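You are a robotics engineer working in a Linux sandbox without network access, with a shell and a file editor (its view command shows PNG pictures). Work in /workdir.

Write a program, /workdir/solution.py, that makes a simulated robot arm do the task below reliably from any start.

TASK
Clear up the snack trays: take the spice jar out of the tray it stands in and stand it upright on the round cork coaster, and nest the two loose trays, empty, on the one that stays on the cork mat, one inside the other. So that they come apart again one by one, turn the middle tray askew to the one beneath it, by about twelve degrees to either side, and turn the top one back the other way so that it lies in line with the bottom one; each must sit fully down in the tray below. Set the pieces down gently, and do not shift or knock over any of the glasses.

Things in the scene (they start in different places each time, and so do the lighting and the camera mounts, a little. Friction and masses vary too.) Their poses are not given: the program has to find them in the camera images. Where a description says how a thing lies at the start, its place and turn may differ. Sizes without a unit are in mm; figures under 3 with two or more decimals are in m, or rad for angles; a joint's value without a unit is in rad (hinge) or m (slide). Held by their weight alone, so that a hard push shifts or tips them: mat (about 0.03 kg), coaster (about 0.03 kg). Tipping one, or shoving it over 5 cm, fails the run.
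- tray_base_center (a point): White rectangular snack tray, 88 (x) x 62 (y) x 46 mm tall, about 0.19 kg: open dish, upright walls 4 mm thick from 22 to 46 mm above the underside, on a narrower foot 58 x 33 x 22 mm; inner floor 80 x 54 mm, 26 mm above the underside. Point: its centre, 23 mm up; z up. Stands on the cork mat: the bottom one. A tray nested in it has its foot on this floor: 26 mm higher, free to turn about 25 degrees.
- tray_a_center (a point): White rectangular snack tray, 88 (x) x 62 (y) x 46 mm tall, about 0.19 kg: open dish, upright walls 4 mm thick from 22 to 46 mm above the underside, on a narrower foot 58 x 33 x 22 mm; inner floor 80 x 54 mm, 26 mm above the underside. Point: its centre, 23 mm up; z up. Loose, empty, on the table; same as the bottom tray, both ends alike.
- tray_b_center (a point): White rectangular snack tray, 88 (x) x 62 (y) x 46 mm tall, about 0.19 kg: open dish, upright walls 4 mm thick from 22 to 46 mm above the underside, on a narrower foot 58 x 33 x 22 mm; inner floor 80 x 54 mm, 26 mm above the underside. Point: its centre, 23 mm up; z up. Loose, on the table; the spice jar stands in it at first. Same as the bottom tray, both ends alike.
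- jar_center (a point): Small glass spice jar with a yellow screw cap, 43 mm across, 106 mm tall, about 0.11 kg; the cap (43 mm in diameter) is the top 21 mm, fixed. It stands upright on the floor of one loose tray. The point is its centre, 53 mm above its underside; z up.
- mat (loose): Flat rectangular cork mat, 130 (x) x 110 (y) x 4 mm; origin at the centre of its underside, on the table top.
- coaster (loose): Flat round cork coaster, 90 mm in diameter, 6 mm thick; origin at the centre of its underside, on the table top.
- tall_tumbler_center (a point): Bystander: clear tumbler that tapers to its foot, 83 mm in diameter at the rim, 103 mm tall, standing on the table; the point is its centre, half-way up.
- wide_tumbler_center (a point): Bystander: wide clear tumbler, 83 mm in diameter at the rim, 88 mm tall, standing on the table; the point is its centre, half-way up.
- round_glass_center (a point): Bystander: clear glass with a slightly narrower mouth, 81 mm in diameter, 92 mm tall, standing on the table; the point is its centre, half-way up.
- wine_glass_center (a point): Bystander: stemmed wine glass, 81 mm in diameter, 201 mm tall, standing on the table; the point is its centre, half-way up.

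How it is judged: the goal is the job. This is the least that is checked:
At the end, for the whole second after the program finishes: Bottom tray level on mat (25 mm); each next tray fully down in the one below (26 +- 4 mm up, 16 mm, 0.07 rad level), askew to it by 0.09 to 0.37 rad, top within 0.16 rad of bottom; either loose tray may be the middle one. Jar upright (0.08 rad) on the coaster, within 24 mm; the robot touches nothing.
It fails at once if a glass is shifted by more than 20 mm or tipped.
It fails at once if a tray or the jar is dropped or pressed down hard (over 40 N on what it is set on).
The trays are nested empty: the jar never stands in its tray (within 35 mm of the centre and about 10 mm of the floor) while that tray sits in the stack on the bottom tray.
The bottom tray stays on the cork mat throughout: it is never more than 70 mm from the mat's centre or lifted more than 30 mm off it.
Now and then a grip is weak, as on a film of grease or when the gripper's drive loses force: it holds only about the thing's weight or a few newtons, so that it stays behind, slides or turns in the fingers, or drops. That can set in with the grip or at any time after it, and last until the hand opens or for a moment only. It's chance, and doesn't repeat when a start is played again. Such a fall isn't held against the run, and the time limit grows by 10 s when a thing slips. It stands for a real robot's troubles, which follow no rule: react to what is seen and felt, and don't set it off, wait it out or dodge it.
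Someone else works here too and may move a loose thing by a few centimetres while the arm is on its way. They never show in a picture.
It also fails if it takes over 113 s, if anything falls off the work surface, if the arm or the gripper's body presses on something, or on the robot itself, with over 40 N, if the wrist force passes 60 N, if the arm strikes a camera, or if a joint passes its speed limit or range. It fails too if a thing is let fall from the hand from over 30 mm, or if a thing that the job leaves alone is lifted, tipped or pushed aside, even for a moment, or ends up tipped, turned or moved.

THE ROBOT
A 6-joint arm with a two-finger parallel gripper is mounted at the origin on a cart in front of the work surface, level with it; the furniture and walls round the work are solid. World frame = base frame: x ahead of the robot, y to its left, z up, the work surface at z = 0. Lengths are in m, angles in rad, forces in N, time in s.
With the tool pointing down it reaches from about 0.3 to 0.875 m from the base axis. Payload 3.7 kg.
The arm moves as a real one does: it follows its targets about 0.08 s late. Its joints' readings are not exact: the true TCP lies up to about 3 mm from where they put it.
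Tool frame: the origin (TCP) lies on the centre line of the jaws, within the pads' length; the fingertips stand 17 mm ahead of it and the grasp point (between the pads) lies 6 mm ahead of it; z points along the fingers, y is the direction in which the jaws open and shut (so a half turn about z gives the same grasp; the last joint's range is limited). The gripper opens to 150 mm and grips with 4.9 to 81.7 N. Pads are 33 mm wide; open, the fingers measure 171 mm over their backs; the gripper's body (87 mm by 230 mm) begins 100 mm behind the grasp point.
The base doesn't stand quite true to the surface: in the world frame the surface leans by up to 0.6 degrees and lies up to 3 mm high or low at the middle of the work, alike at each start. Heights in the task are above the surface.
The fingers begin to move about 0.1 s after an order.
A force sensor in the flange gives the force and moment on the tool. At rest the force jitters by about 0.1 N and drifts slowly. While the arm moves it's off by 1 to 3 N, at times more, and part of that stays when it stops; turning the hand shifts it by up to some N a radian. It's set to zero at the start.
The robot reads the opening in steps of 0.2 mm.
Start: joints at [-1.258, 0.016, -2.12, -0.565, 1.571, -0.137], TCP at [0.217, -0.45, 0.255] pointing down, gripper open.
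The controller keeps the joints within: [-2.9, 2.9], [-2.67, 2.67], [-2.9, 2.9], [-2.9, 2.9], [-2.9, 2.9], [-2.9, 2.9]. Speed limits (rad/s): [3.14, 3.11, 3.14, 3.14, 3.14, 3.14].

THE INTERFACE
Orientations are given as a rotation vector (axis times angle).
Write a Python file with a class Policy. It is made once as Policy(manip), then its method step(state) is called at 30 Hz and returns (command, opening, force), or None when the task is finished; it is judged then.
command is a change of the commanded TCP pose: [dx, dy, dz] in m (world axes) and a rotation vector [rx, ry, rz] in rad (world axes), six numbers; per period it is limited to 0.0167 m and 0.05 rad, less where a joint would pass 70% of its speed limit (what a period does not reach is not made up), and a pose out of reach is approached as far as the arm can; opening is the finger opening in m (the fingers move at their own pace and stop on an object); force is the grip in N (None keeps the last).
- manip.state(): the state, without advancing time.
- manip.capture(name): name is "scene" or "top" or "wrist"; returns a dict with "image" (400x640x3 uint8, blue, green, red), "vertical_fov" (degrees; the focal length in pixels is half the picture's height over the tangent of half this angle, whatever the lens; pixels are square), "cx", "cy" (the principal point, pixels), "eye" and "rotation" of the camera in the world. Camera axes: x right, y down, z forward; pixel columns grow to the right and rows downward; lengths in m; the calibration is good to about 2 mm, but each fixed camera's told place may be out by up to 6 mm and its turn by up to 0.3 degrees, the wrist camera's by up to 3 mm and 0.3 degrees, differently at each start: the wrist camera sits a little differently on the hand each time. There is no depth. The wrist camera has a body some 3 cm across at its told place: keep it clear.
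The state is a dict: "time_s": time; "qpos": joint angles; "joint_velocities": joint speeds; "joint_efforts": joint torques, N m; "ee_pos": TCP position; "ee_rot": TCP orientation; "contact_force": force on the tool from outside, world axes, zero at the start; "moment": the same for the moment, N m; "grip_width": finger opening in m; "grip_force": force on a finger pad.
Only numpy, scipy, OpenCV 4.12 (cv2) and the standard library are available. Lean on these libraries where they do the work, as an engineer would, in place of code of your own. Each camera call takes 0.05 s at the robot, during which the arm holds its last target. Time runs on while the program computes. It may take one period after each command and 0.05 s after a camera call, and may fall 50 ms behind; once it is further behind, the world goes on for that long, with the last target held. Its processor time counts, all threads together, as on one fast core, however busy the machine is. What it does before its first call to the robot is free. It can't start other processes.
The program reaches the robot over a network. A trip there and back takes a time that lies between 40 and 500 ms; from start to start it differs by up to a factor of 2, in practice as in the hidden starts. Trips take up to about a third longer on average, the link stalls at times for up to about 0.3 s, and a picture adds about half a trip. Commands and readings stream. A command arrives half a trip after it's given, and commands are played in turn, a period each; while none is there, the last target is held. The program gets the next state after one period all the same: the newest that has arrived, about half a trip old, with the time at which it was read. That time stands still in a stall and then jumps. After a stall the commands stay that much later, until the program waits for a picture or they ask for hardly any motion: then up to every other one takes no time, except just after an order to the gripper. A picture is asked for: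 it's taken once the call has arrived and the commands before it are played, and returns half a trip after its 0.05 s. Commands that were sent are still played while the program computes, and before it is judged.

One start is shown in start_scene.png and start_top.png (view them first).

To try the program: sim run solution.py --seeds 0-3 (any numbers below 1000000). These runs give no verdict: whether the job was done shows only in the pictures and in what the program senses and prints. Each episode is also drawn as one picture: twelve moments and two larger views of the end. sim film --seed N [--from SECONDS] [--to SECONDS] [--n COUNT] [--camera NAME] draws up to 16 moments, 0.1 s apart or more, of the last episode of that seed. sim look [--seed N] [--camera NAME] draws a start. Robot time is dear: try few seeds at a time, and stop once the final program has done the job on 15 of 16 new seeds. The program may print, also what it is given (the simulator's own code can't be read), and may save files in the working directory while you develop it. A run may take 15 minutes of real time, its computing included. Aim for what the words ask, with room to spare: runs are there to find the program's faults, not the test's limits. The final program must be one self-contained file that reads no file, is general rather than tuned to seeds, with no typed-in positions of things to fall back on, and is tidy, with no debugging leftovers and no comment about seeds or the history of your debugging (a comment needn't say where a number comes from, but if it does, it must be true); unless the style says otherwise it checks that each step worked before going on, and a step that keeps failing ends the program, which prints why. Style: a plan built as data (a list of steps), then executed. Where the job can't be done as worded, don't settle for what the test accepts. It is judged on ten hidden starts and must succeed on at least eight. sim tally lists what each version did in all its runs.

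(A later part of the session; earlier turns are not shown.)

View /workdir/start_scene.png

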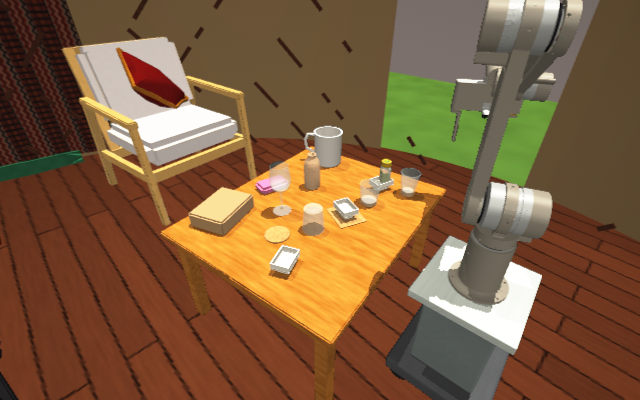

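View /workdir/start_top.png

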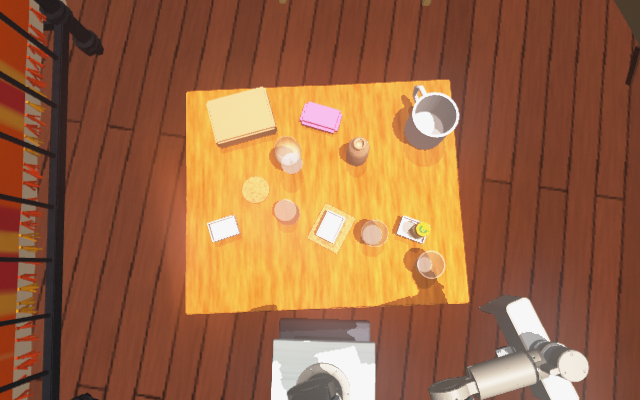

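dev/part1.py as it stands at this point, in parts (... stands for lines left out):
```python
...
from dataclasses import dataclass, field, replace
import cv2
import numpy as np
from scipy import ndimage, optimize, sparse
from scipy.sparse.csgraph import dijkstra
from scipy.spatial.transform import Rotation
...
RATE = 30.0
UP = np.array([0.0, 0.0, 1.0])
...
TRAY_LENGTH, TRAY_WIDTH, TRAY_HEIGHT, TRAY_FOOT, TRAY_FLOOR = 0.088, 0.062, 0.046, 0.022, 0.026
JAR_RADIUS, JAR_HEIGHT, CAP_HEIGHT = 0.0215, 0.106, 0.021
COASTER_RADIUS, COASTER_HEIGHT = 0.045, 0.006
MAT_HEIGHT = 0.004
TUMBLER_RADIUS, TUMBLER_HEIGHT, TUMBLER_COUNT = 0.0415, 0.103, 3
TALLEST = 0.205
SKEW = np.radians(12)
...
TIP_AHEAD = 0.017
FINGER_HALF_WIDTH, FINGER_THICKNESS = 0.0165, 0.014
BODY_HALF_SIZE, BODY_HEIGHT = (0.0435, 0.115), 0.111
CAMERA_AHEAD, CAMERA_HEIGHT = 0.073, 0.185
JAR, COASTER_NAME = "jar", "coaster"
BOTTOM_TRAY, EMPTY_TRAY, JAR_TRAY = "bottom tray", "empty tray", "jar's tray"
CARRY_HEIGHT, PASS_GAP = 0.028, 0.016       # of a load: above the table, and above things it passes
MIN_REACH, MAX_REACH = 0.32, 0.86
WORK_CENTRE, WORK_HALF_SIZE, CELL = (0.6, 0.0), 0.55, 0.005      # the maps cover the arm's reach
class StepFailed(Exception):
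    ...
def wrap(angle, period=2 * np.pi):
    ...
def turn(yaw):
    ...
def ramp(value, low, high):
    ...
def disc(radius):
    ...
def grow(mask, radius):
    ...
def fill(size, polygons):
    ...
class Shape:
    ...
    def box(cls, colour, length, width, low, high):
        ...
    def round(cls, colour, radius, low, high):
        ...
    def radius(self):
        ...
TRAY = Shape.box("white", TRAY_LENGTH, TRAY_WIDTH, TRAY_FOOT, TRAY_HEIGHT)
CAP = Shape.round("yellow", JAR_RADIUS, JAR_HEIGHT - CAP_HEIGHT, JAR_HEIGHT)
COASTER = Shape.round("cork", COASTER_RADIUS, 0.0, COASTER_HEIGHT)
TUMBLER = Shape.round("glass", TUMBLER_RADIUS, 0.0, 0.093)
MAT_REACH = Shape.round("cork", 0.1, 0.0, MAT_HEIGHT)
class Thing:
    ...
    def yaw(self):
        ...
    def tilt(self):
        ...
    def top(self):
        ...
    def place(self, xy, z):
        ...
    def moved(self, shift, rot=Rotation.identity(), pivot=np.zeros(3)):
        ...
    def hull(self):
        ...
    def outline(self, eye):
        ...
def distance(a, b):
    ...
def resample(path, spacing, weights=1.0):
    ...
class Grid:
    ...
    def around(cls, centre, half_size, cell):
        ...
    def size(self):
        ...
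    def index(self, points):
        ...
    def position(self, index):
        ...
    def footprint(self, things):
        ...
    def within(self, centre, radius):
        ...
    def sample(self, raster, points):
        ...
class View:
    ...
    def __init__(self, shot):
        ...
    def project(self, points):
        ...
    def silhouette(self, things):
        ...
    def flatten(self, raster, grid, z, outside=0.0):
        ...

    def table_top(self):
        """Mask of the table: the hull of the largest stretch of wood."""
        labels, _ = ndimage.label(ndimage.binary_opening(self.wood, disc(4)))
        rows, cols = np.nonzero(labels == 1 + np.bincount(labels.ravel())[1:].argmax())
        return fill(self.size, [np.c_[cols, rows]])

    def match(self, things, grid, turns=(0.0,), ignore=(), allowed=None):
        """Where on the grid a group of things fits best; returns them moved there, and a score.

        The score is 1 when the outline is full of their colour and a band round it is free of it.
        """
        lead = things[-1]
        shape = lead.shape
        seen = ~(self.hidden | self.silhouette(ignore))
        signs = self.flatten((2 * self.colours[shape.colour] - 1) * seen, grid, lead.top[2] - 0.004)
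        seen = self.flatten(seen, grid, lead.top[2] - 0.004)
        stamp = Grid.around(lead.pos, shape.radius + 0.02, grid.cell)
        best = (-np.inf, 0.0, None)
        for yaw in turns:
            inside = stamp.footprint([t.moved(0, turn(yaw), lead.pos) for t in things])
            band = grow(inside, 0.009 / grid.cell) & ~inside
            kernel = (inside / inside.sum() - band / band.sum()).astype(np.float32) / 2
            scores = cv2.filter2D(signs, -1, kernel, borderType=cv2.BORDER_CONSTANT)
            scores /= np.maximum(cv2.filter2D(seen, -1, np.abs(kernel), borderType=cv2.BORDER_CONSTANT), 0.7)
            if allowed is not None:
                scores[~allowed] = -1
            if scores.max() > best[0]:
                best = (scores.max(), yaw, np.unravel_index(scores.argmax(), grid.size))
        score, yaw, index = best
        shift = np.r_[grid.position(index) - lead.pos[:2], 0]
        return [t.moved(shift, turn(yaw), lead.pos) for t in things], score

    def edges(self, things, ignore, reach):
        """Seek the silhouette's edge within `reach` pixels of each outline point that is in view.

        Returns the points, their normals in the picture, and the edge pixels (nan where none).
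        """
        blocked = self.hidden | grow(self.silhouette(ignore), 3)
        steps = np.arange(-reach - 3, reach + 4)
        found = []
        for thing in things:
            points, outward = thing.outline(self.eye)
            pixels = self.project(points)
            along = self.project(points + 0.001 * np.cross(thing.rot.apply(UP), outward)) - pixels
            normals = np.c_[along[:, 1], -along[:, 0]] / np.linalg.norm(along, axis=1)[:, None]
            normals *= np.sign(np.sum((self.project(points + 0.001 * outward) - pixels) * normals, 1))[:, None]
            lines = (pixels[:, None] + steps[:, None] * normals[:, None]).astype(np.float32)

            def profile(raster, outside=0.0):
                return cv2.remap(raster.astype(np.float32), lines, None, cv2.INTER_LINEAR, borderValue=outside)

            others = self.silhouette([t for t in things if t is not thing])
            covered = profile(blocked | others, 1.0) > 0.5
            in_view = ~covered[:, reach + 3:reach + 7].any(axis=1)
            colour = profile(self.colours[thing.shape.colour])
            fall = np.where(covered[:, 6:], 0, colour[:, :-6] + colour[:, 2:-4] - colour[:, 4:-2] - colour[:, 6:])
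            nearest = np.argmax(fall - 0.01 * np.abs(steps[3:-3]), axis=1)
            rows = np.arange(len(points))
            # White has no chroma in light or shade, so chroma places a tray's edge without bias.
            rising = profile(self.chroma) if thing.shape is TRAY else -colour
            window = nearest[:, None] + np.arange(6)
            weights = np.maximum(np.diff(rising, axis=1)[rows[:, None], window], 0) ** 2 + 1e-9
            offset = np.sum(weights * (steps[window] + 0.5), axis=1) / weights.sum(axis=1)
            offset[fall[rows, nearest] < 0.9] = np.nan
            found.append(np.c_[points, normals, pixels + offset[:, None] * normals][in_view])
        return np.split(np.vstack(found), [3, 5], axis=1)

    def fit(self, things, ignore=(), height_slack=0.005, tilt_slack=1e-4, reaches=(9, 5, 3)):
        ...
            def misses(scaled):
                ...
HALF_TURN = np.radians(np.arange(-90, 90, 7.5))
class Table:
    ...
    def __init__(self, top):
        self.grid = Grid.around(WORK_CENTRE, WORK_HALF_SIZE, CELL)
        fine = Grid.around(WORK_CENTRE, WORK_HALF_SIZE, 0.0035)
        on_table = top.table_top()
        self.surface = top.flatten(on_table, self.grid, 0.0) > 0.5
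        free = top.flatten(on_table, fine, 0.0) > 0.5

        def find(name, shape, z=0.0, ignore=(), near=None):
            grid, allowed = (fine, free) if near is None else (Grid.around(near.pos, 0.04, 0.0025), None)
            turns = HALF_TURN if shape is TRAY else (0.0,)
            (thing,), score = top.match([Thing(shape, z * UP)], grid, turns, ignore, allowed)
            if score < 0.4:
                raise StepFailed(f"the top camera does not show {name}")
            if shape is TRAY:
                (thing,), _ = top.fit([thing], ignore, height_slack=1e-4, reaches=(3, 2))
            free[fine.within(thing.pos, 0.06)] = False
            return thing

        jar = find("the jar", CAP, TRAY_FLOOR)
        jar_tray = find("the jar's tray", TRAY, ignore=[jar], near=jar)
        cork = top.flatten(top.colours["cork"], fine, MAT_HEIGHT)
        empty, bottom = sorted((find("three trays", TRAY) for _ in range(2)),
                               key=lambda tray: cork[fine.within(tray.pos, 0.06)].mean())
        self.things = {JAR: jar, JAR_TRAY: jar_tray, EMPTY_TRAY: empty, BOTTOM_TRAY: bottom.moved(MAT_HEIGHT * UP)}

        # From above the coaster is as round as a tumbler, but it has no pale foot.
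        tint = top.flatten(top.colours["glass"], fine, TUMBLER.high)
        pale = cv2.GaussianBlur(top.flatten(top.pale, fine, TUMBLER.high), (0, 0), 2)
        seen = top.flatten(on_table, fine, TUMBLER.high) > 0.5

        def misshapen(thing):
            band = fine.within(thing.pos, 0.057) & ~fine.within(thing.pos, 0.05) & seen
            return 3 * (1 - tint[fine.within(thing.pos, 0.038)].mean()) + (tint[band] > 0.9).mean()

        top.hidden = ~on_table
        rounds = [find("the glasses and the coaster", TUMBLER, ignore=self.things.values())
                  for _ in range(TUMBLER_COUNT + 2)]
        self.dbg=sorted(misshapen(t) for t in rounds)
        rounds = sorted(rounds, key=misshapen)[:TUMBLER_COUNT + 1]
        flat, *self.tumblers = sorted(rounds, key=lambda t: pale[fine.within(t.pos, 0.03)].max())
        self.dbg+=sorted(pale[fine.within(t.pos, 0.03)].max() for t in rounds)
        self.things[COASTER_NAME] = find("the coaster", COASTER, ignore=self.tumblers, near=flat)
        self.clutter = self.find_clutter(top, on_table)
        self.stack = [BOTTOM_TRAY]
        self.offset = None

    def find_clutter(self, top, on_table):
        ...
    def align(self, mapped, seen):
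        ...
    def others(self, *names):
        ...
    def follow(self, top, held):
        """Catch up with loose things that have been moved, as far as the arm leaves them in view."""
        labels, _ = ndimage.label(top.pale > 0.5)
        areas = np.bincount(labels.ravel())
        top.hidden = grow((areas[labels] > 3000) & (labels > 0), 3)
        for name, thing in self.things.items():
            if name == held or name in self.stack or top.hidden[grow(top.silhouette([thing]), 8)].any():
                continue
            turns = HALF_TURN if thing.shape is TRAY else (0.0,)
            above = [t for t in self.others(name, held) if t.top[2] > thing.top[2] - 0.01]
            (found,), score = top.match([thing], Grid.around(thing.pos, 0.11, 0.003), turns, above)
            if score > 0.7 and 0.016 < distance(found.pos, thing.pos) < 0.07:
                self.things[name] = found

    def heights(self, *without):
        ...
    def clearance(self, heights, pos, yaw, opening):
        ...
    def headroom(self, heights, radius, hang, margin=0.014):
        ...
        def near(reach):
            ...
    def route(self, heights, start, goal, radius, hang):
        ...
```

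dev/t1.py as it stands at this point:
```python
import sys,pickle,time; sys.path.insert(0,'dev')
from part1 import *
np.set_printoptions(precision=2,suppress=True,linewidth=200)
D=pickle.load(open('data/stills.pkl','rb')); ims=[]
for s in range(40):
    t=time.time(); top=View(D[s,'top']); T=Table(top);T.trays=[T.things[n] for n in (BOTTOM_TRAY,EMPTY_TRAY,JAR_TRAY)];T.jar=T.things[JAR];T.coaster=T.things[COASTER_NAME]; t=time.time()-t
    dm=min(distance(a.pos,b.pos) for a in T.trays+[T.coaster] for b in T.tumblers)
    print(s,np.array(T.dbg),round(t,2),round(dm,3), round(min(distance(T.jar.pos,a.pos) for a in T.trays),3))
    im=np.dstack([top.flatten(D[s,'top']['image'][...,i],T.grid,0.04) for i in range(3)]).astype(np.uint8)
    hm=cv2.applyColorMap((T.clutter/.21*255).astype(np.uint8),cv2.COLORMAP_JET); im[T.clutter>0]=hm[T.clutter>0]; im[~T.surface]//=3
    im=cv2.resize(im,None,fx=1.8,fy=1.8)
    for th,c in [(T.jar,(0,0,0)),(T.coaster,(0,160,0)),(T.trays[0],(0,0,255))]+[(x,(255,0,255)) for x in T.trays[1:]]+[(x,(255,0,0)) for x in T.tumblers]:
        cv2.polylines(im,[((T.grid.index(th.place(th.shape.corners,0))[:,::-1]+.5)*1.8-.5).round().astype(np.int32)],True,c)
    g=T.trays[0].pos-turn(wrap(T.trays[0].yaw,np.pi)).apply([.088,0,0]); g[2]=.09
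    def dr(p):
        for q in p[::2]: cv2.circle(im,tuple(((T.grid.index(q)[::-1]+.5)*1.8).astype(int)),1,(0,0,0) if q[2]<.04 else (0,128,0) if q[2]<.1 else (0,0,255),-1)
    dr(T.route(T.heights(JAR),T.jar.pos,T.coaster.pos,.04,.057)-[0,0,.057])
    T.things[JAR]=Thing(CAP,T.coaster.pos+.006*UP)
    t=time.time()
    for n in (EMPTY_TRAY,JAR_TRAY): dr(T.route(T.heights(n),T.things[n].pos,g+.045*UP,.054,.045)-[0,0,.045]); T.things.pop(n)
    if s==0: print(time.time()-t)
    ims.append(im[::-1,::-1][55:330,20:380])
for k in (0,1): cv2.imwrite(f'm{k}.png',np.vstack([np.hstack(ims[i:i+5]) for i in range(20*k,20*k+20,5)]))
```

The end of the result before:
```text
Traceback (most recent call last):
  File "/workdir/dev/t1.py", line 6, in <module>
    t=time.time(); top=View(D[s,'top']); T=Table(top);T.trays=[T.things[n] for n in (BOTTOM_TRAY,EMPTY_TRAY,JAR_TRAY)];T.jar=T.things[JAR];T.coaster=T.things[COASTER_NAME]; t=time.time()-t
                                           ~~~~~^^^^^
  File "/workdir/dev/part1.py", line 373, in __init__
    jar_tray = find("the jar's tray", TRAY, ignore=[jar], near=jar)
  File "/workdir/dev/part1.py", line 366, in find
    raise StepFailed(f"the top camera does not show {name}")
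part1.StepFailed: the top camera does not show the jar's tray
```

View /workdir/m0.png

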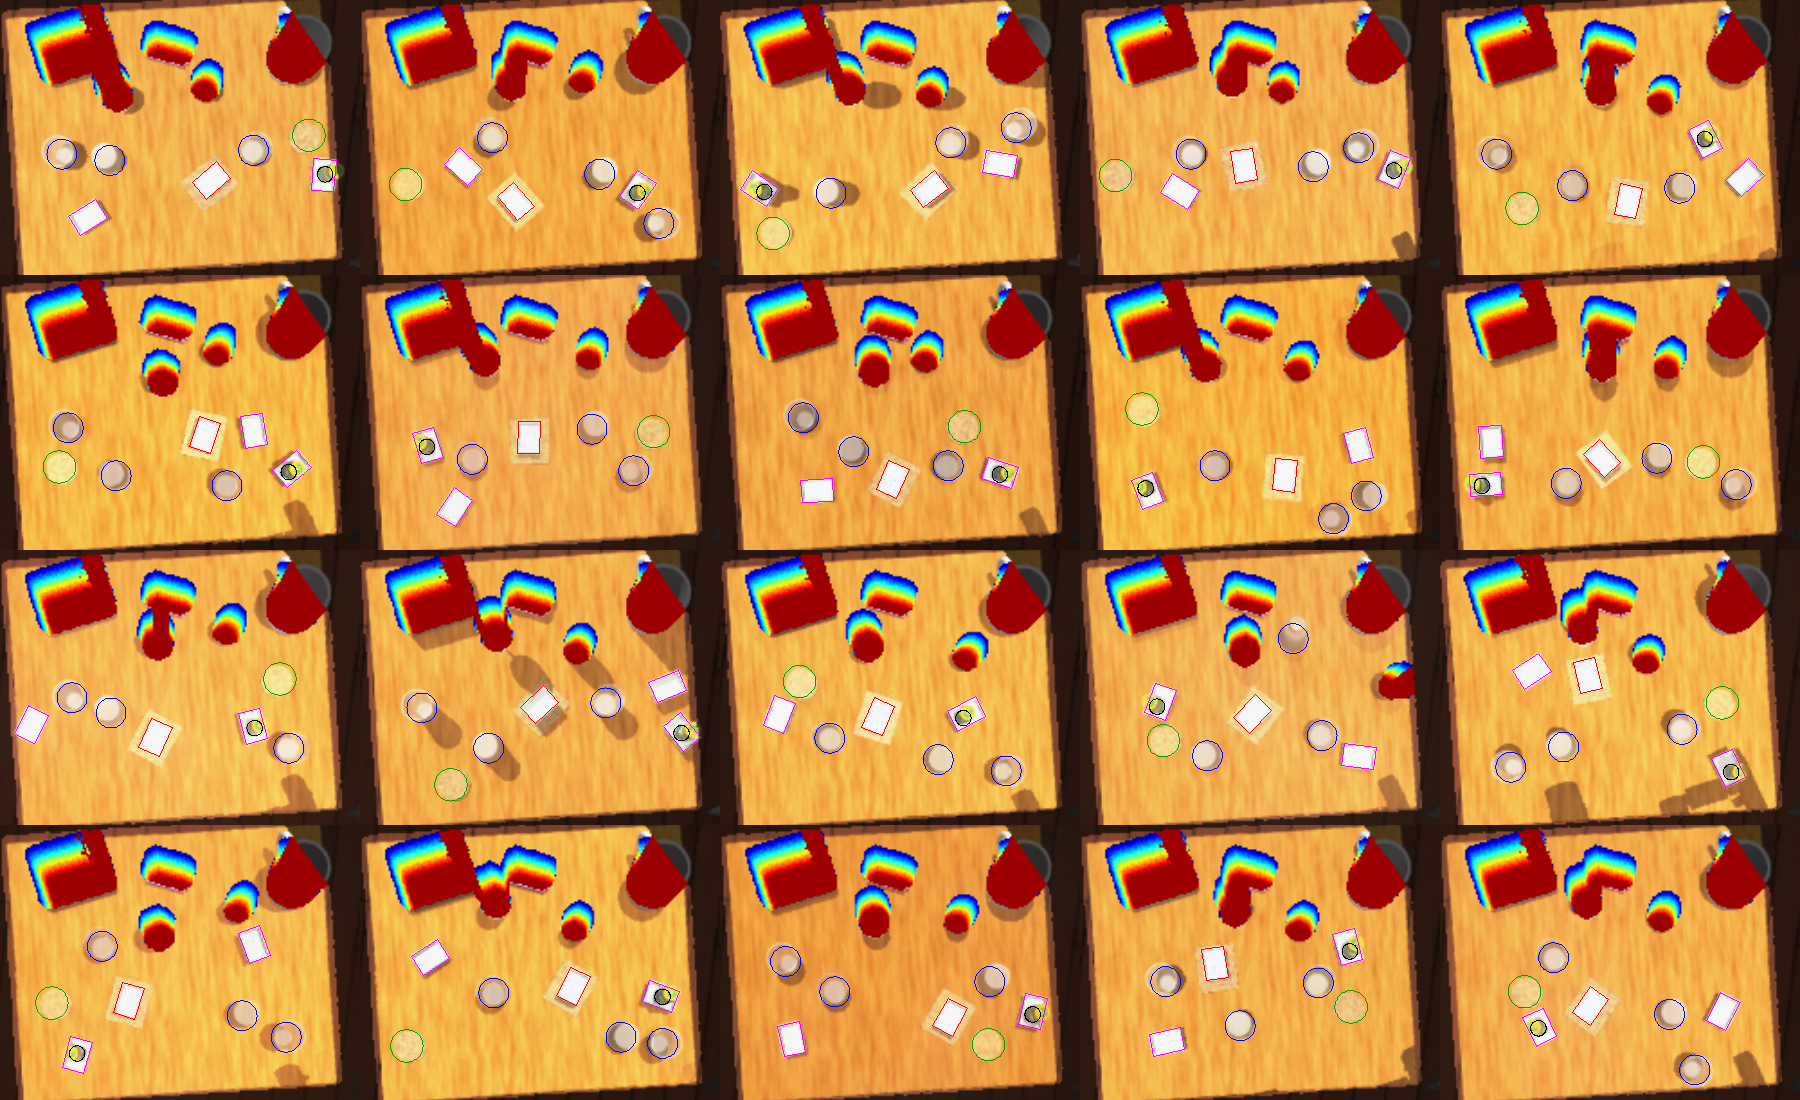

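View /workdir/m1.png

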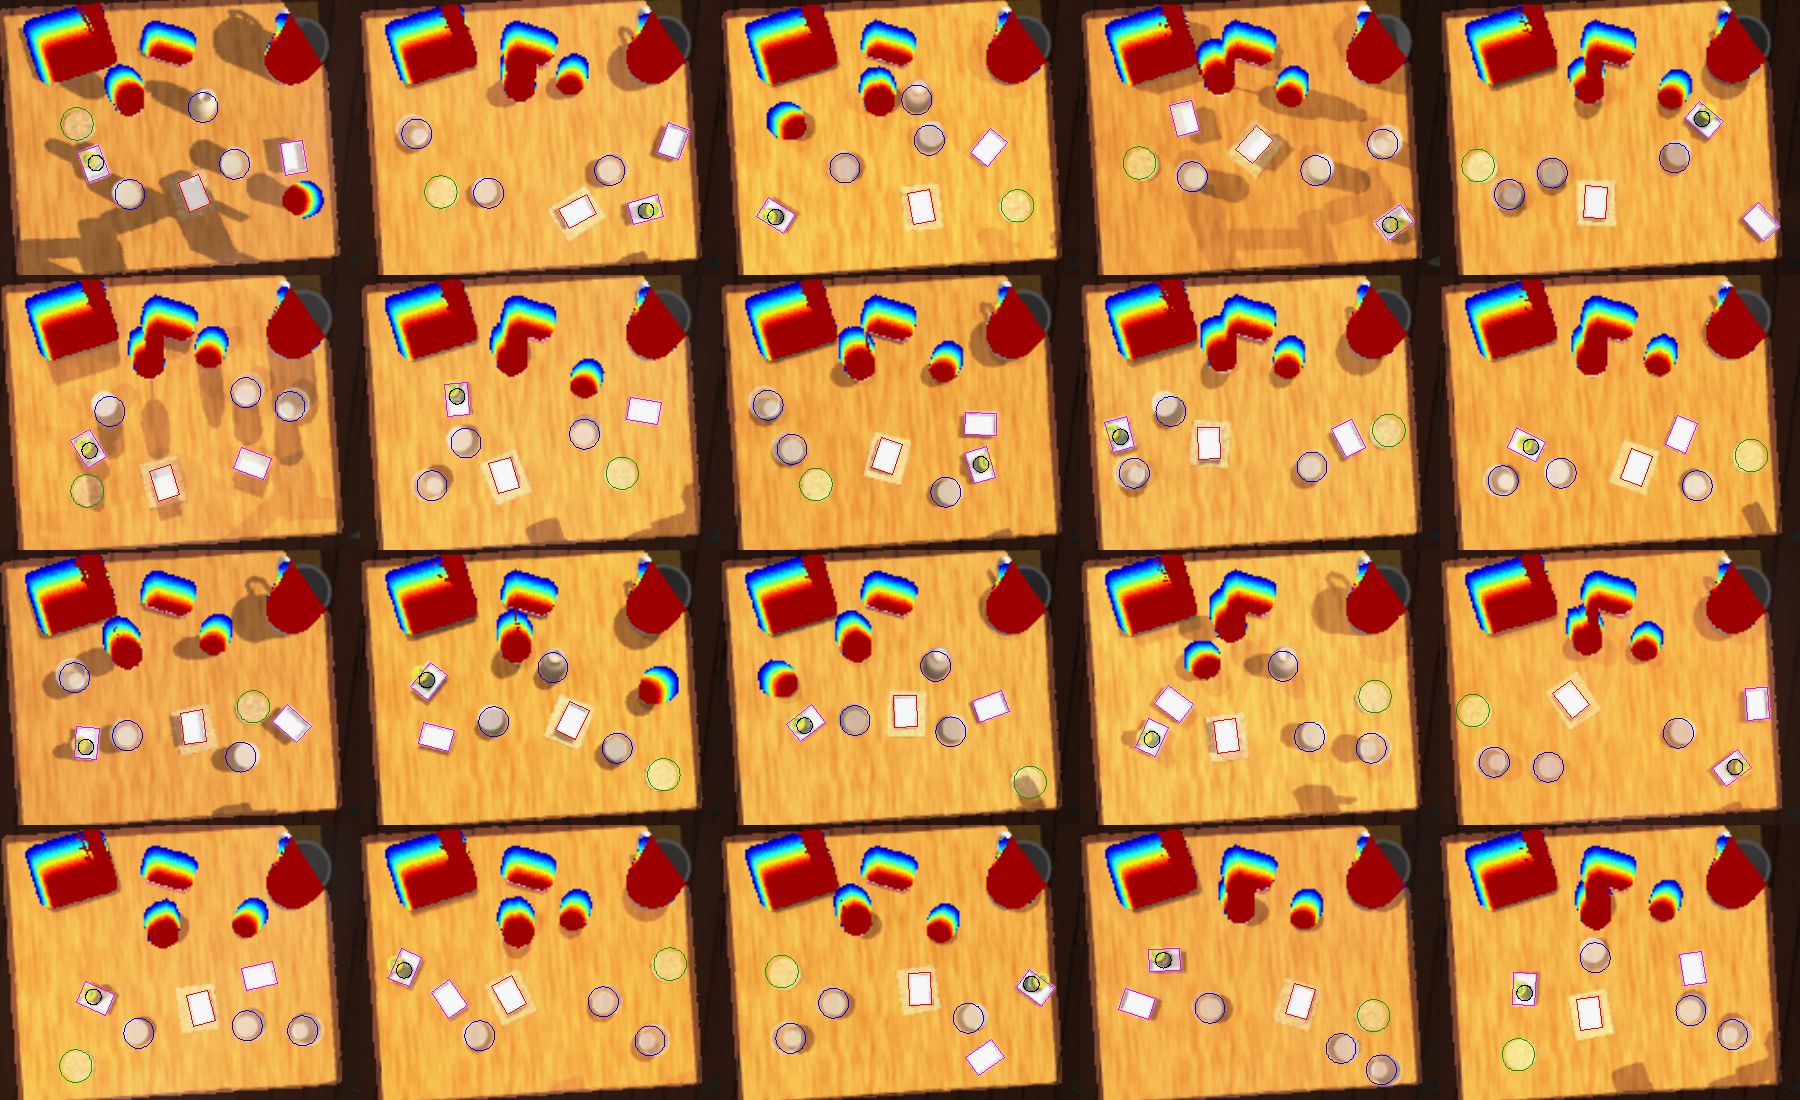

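```bash
cd /workdir; python3 - <<'E'
s=open('dev/part1.py').read()
s=s.replace('''    def edges(self''','''    def match_near(self, things, centre, radius, turns=(0.0,), ignore=(), cell=0.002):
        grid = Grid.around(centre, radius + things[-1].shape.radius + 0.015, cell)
        return self.match(things, grid, turns, ignore, grid.within(centre, radius))

    def edges(self''')
s=s.replace('''            grid, allowed = (fine, free) if near is None else (Grid.around(near.pos, 0.04, 0.0025), None)
''','')
s=s.replace('''            (thing,), score = top.match([Thing(shape, z * UP)], grid, turns, ignore, allowed)
''','''            if near is None:
                (thing,), score = top.match([Thing(shape, z * UP)], fine, turns, ignore, free)
            else:
                (thing,), score = top.match_near([Thing(shape, z * UP)], near.pos, 0.04, turns, ignore)
''')
s=s.replace('''top.match([thing], Grid.around(thing.pos, 0.11, 0.003), turns, above)
            if score > 0.7 and 0.016 < distance(found.pos, thing.pos) < 0.07:''','''top.match_near([thing], thing.pos, 0.07, turns, above, 0.003)
            if score > 0.7 and distance(found.pos, thing.pos) > 0.016:''')
s=s.replace('''def match(self, things, grid, turns=(0.0,), ignore=(), allowed=None)''','def match(self, things, grid, turns, ignore, allowed)').replace('''            if allowed is not None:
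                scores[~allowed]''','''            scores[~allowed]''')
open('dev/part1.py','w').write(s)
E
python3 dev/t1.py
```

View /workdir/m0.png

View /workdir/m1.png

```text
0 [0.   0.   0.03 0.05 0.08 0.37 0.8  0.83 0.84] 0.77 0.144 0.005
0.08918190002441406
1 [0.   0.   0.   0.05 0.19 0.36 0.74 0.75 0.76] 0.75 0.109 0.009
2 [0.   0.   0.04 0.1  0.1  0.4  0.7  0.8  0.8 ] 0.75 0.141 0.015
3 [0.   0.   0.01 0.04 0.1  0.37 0.84 0.87 0.87] 0.72 0.108 0.004
4 [0.   0.   0.02 0.06 0.13 0.38 0.67 0.67 0.7 ] 0.71 0.146 0.002
5 [0.   0.   0.   0.04 0.19 0.49 0.69 0.69 0.7 ] 0.7 0.112 0.013
6 [0.   0.   0.   0.04 0.16 0.31 0.57 0.58 0.58] 0.7 0.121 0.005
7 [0.   0.   0.   0.04 0.12 0.37 0.74 0.75 0.76] 0.7 0.117 0.004
8 [0.   0.   0.01 0.03 0.12 0.42 0.71 0.72 0.72] 0.72 0.142 0.009
9 [0.   0.   0.01 0.05 0.23 0.45 0.68 0.68 0.69] 0.71 0.111 0.012
10 [0.   0.   0.03 0.04 0.13 0.42 0.77 0.8  0.84] 0.72 0.116 0.007
11 [0.   0.   0.01 0.06 0.09 0.35 0.8  0.8  0.81] 0.71 0.144 0.003
12 [0.   0.   0.01 0.03 0.13 0.49 0.7  0.7  0.7 ] 0.7 0.147 0.014
13 [0.   0.02 0.05 0.1  0.12 0.38 0.65 0.78 0.78] 0.69 0.118 0.016
14 [0.   0.   0.   0.04 0.11 0.42 0.81 0.82 0.84] 0.69 0.134 0.013
15 [0.   0.   0.03 0.06 0.22 0.37 0.57 0.57 0.59] 0.7 0.168 0.004
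16 [0.   0.   0.02 0.03 0.13 0.4  0.72 0.72 0.73] 0.69 0.132 0.005
17 [0.   0.   0.03 0.04 0.13 0.34 0.67 0.68 0.69] 0.7 0.145 0.008
18 [0.   0.   0.   0.03 0.11 0.35 0.79 0.79 0.83] 0.7 0.112 0.013
19 [0.   0.   0.05 0.06 0.13 0.38 0.73 0.75 0.76] 0.71 0.123 0.004
20 [0.   0.   0.01 0.02 0.07 0.33 0.69 0.75 0.75] 0.7 0.12 0.006
21 [0.   0.   0.04 0.04 0.12 0.42 0.67 0.7  0.71] 0.7 0.132 0.003
22 [0.   0.   0.02 0.04 0.12 0.42 0.71 0.71 0.73] 0.71 0.167 0.004
23 [0.   0.   0.04 0.09 0.1  0.33 0.71 0.72 0.74] 0.72 0.151 0.014
24 [0.   0.03 0.06 0.07 0.17 0.51 0.66 0.68 0.69] 0.71 0.115 0.006
25 [0.   0.02 0.04 0.12 0.17 0.33 0.79 0.79 0.8 ] 0.71 0.119 0.006
26 [0.   0.   0.   0.04 0.13 0.44 0.71 0.71 0.73] 0.7 0.123 0.008
27 [0.   0.   0.02 0.11 0.12 0.45 0.64 0.72 0.73] 0.68 0.119 0.003
28 [0.   0.   0.   0.03 0.15 0.41 0.72 0.73 0.74] 0.69 0.115 0.006
29 [0.   0.   0.   0.04 0.1  0.41 0.78 0.79 0.79] 0.67 0.118 0.014
30 [0.   0.   0.02 0.08 0.1  0.39 0.65 0.75 0.76] 0.68 0.115 0.011
31 [0.   0.   0.03 0.12 0.14 0.48 0.77 0.78 0.78] 0.68 0.146 0.007
32 [0.   0.   0.03 0.06 0.13 0.39 0.66 0.66 0.67] 0.66 0.124 0.007
33 [0.   0.   0.   0.04 0.11 0.46 0.68 0.69 0.7 ] 0.67 0.138 0.005
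34 [0.   0.   0.   0.06 0.14 0.31 0.63 0.64 0.65] 0.68 0.155 0.008
35 [0.   0.   0.   0.05 0.11 0.37 0.69 0.71 0.72] 0.7 0.138 0.008
36 [0.   0.   0.   0.03 0.14 0.33 0.65 0.65 0.66] 0.71 0.133 0.008
37 [0.   0.   0.   0.04 0.11 0.41 0.65 0.66 0.67] 0.7 0.118 0.015
38 [0.   0.   0.   0.03 0.11 0.33 0.63 0.65 0.65] 0.69 0.13 0.003
39 [0.   0.   0.   0.03 0.12 0.46 0.7  0.7  0.72] 0.67 0.117 0.011
```

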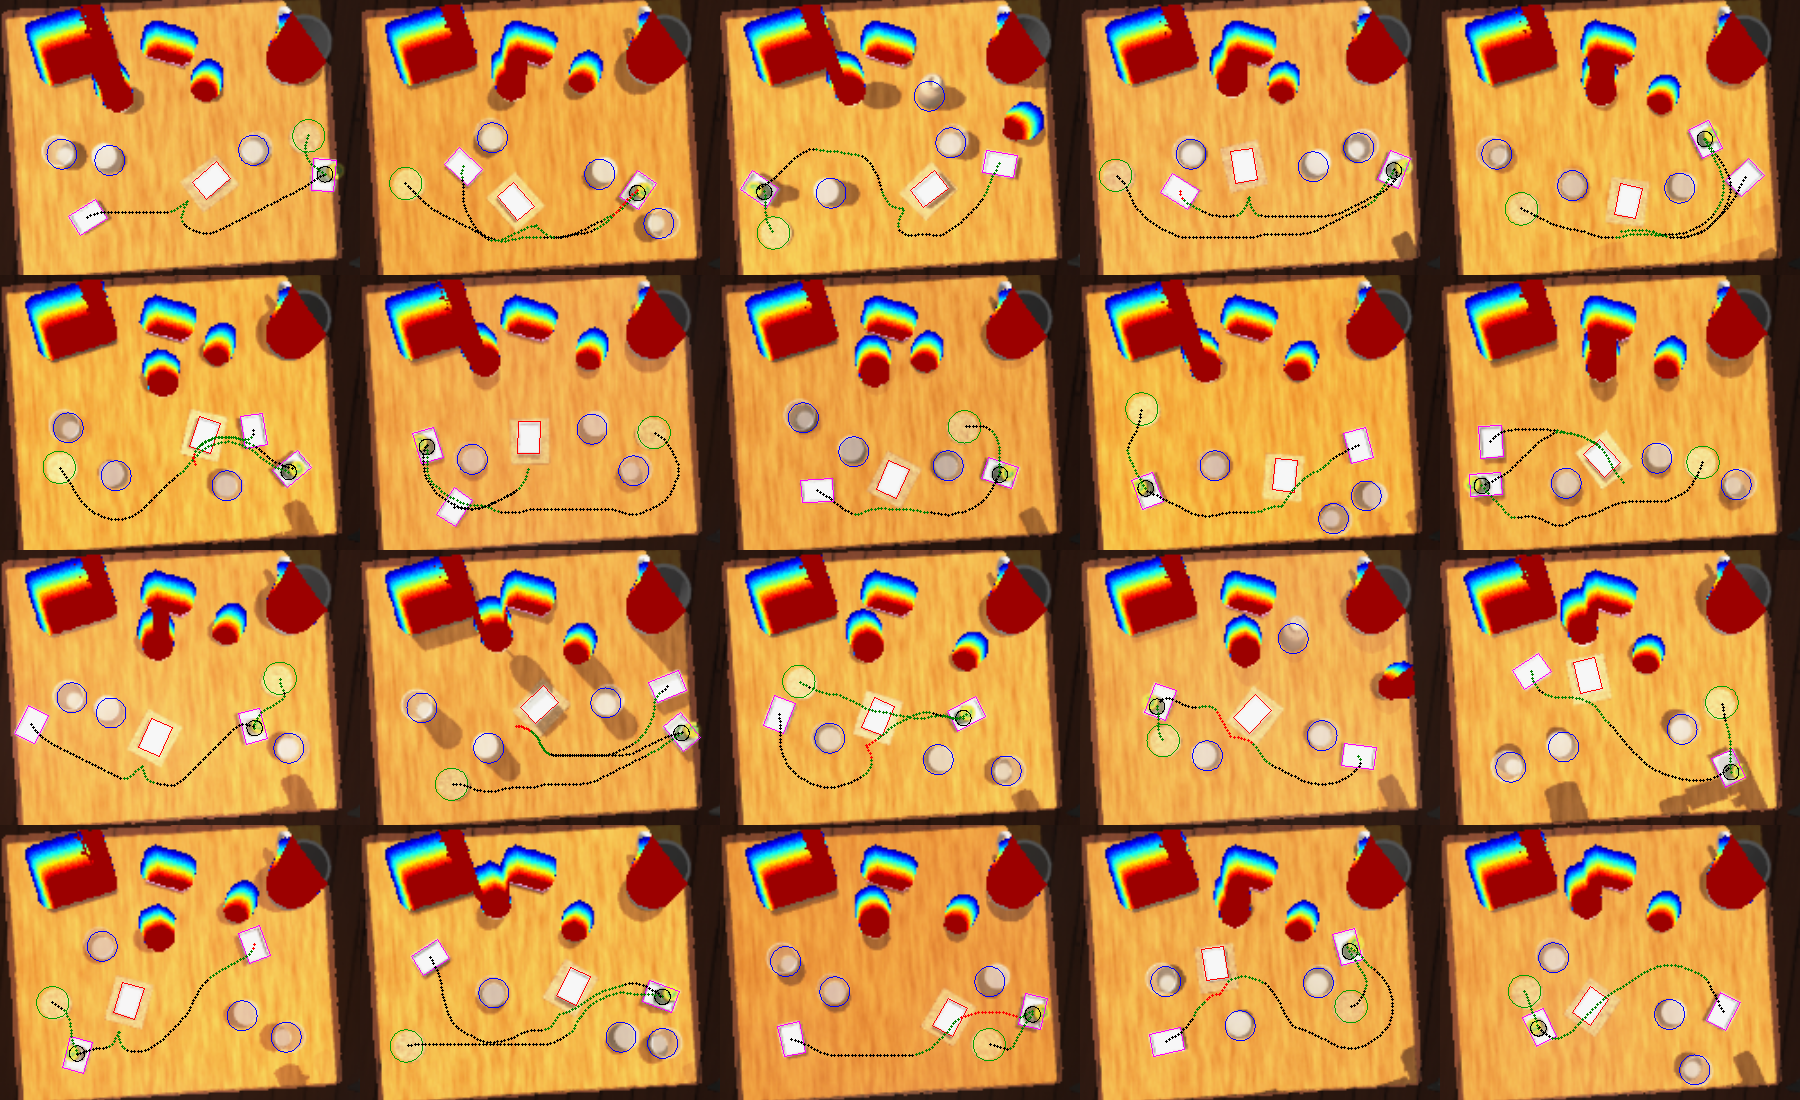

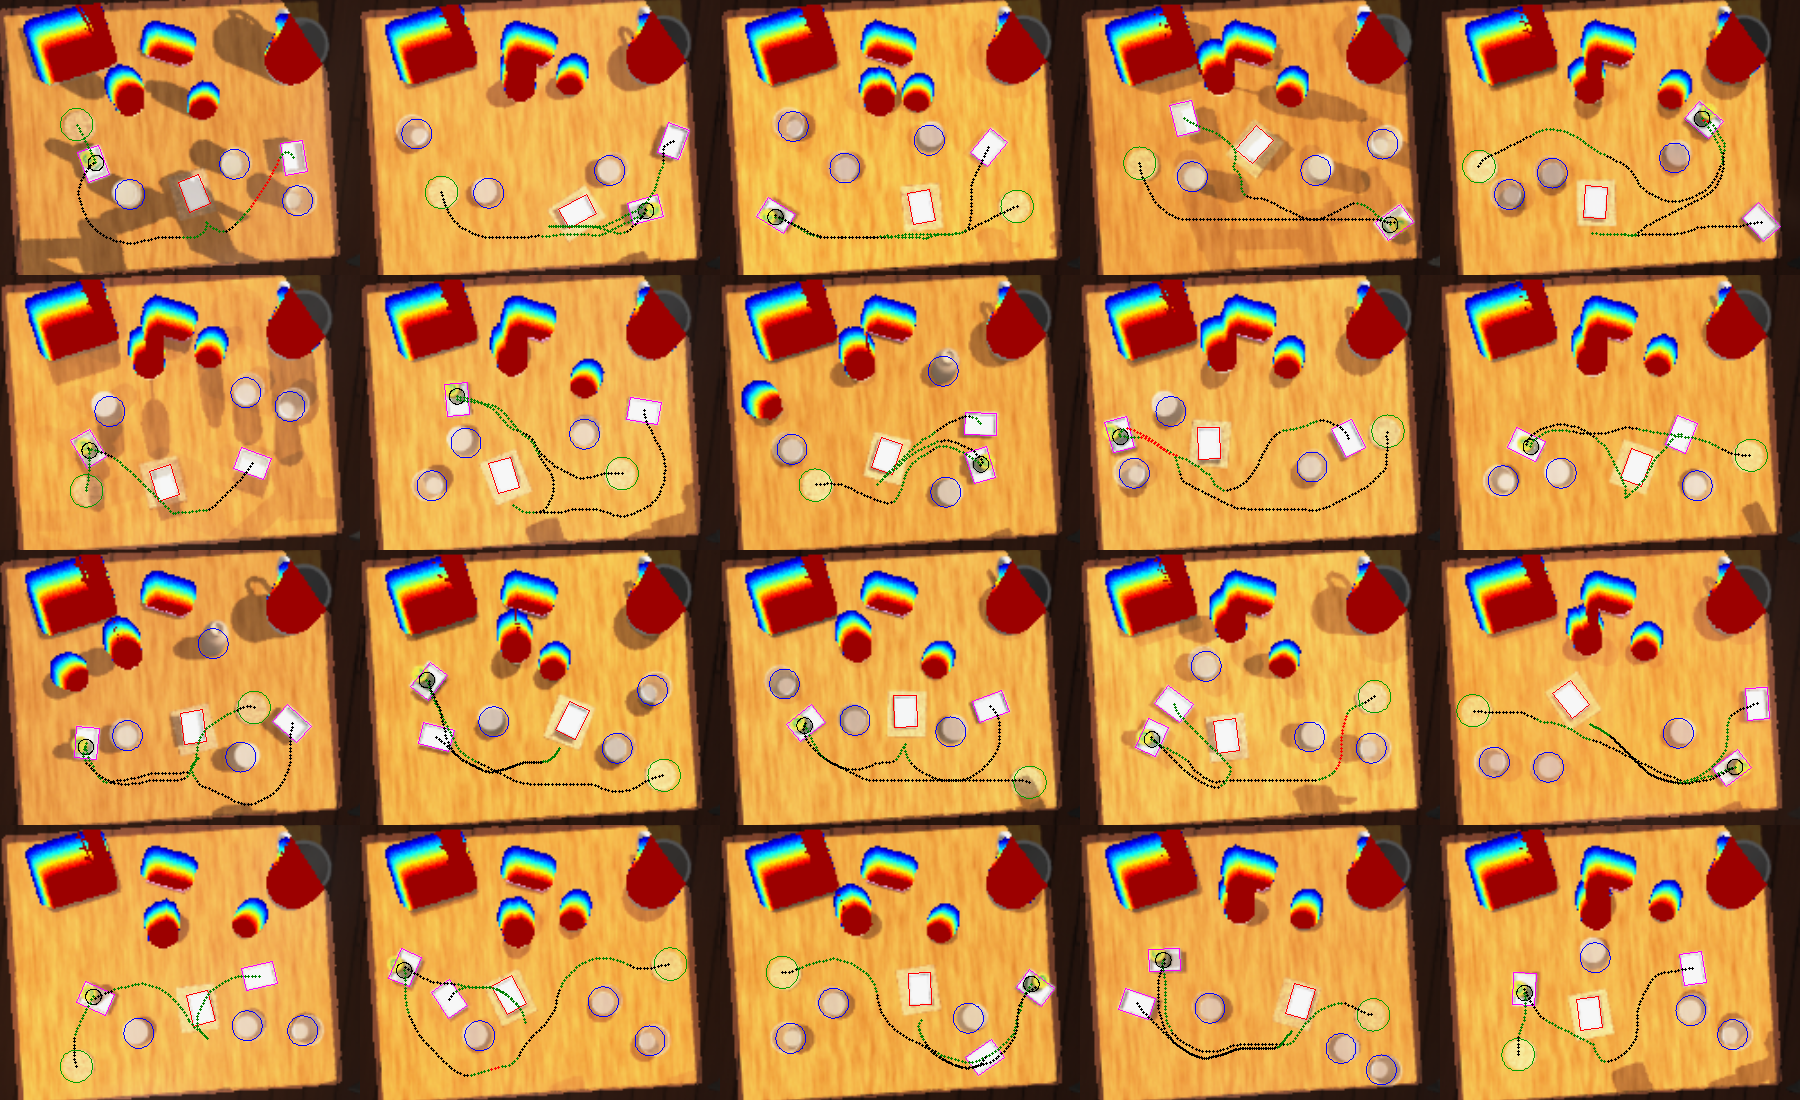

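```bash
cd /workdir; python3 - <<'E'
s=open('dev/part1.py').read()
i=s.index("        # From above the coaster"); j=s.index("        self.things[COASTER_NAME] =")
s=s[:i]+'''        # The tumblers and the coaster are the widest round things; only the coaster has no pale foot.
        top.hidden = ~on_table
        rounds = [find("the glasses and the coaster", TUMBLER, ignore=self.things.values())
                  for _ in range(TUMBLER_COUNT + 2)]
        rounds.sort(key=top.roundness, reverse=True)
        self.dbg=[top.roundness(t) for t in rounds]
        pale = cv2.GaussianBlur(top.flatten(top.pale, fine, TUMBLER.high), (0, 0), 2)
        flat, *self.tumblers = sorted(rounds[:TUMBLER_COUNT + 1], key=lambda t: pale[fine.within(t.pos, 0.03)].max())
'''+s[j:]
s=s.replace('''    def edges(self''','''    def roundness(self, thing):
        """Radius of the largest circle within a patch on the wood, less a part of what juts out of it."""
        grid = Grid.around(thing.pos, 0.06, 0.001)
        patch = ndimage.binary_fill_holes(self.flatten(self.pale, grid, thing.top[2]) > 0.14)
        depth = ndimage.distance_transform_edt(patch) * grid.within(thing.pos, 0.008)
        centre = grid.position(np.unravel_index(depth.argmax(), grid.size))
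        radius = min(depth.max() * grid.cell, thing.shape.radius)
        band = grid.within(centre, 0.056) & ~grid.within(centre, 0.05)
        return radius - 0.015 * (self.flatten((self.pale > 0.25) & ~self.hidden, grid, thing.top[2])[band]).mean()

    def edges(self''')
open('dev/part1.py','w').write(s)
E
sed -i 's/np.array(T.dbg)/np.array(T.dbg)*1000/' dev/t1.py; python3 dev/t1.py
```

```text
0 [41.43 41.4  41.04 38.24 34.52] 0.65 0.144 0.005
0.07379794120788574
1 [41.5  41.5  41.21 37.64 34.15] 0.67 0.109 0.009
2 [41.5  41.5  40.22 37.22 34.69] 0.67 0.11 0.015
3 [41.5  41.49 40.88 37.58 33.84] 0.67 0.108 0.004
4 [41.5  41.23 41.06 37.59 34.  ] 0.66 0.146 0.002
5 [41.5  41.5  41.45 36.69 34.16] 0.67 0.112 0.013
6 [41.5  41.5  41.05 37.14 33.81] 0.69 0.121 0.005
7 [41.5  41.5  41.4  37.44 34.21] 0.65 0.117 0.004
8 [41.5  41.5  41.44 36.37 34.47] 0.66 0.142 0.009
9 [41.5  41.41 41.23 37.58 34.1 ] 0.64 0.111 0.012
10 [41.5  41.44 41.18 37.89 34.15] 0.64 0.116 0.007
11 [41.5  41.49 41.04 37.48 34.35] 0.65 0.144 0.003
12 [41.49 41.44 41.28 37.34 33.32] 0.63 0.147 0.014
13 [41.5  40.84 39.78 38.   34.47] 0.62 0.118 0.016
14 [41.5  41.5  41.34 37.48 34.61] 0.61 0.134 0.013
15 [41.5  41.22 41.15 38.27 36.8 ] 0.6 0.168 0.004
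16 [41.3  41.16 41.15 37.64 34.18] 0.6 0.132 0.005
17 [41.5  41.15 40.82 37.24 32.72] 0.61 0.145 0.008
18 [41.5  41.49 41.3  38.01 33.99] 0.61 0.112 0.013
19 [41.5  41.49 40.36 38.18 34.64] 0.63 0.123 0.004
20 [41.5  41.5  41.31 37.95 35.74] 0.65 0.12 0.006
21 [41.5  41.19 40.89 37.16 32.65] 0.64 0.132 0.003
22 [41.5  41.48 40.95 37.2  34.53] 0.63 0.167 0.004
23 [41.5  41.5  39.88 38.39 35.43] 0.62 0.151 0.014
24 [41.44 40.74 40.63 36.76 32.21] 0.6 0.115 0.006
25 [41.11 40.77 39.94 37.07 33.33] 0.6 0.119 0.006
26 [41.5  41.5  41.5  37.91 34.21] 0.6 0.123 0.008
27 [41.5  41.49 40.03 37.64 34.4 ] 0.61 0.119 0.003
28 [41.5  41.34 41.03 36.46 33.76] 0.62 0.115 0.006
29 [41.5  41.5  41.48 37.58 33.64] 0.62 0.118 0.014
30 [41.5  41.5  41.08 37.94 34.37] 0.6 0.115 0.011
31 [41.5  41.5  39.95 38.18 34.35] 0.61 0.146 0.007
32 [41.4  41.24 41.19 37.48 34.53] 0.61 0.124 0.007
33 [41.5  41.5  41.43 37.95 34.92] 0.63 0.138 0.005
34 [41.49 41.19 41.05 36.62 34.03] 0.64 0.155 0.008
35 [41.5  41.5  41.48 37.48 35.31] 0.61 0.138 0.008
36 [41.5  41.44 41.   37.58 32.36] 0.61 0.133 0.008
37 [41.5  41.5  41.5  37.33 34.93] 0.64 0.118 0.015
38 [41.5  41.11 41.   37.   34.48] 0.64 0.13 0.003
39 [41.5  41.5  41.49 37.5  34.43] 0.64 0.117 0.011
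```

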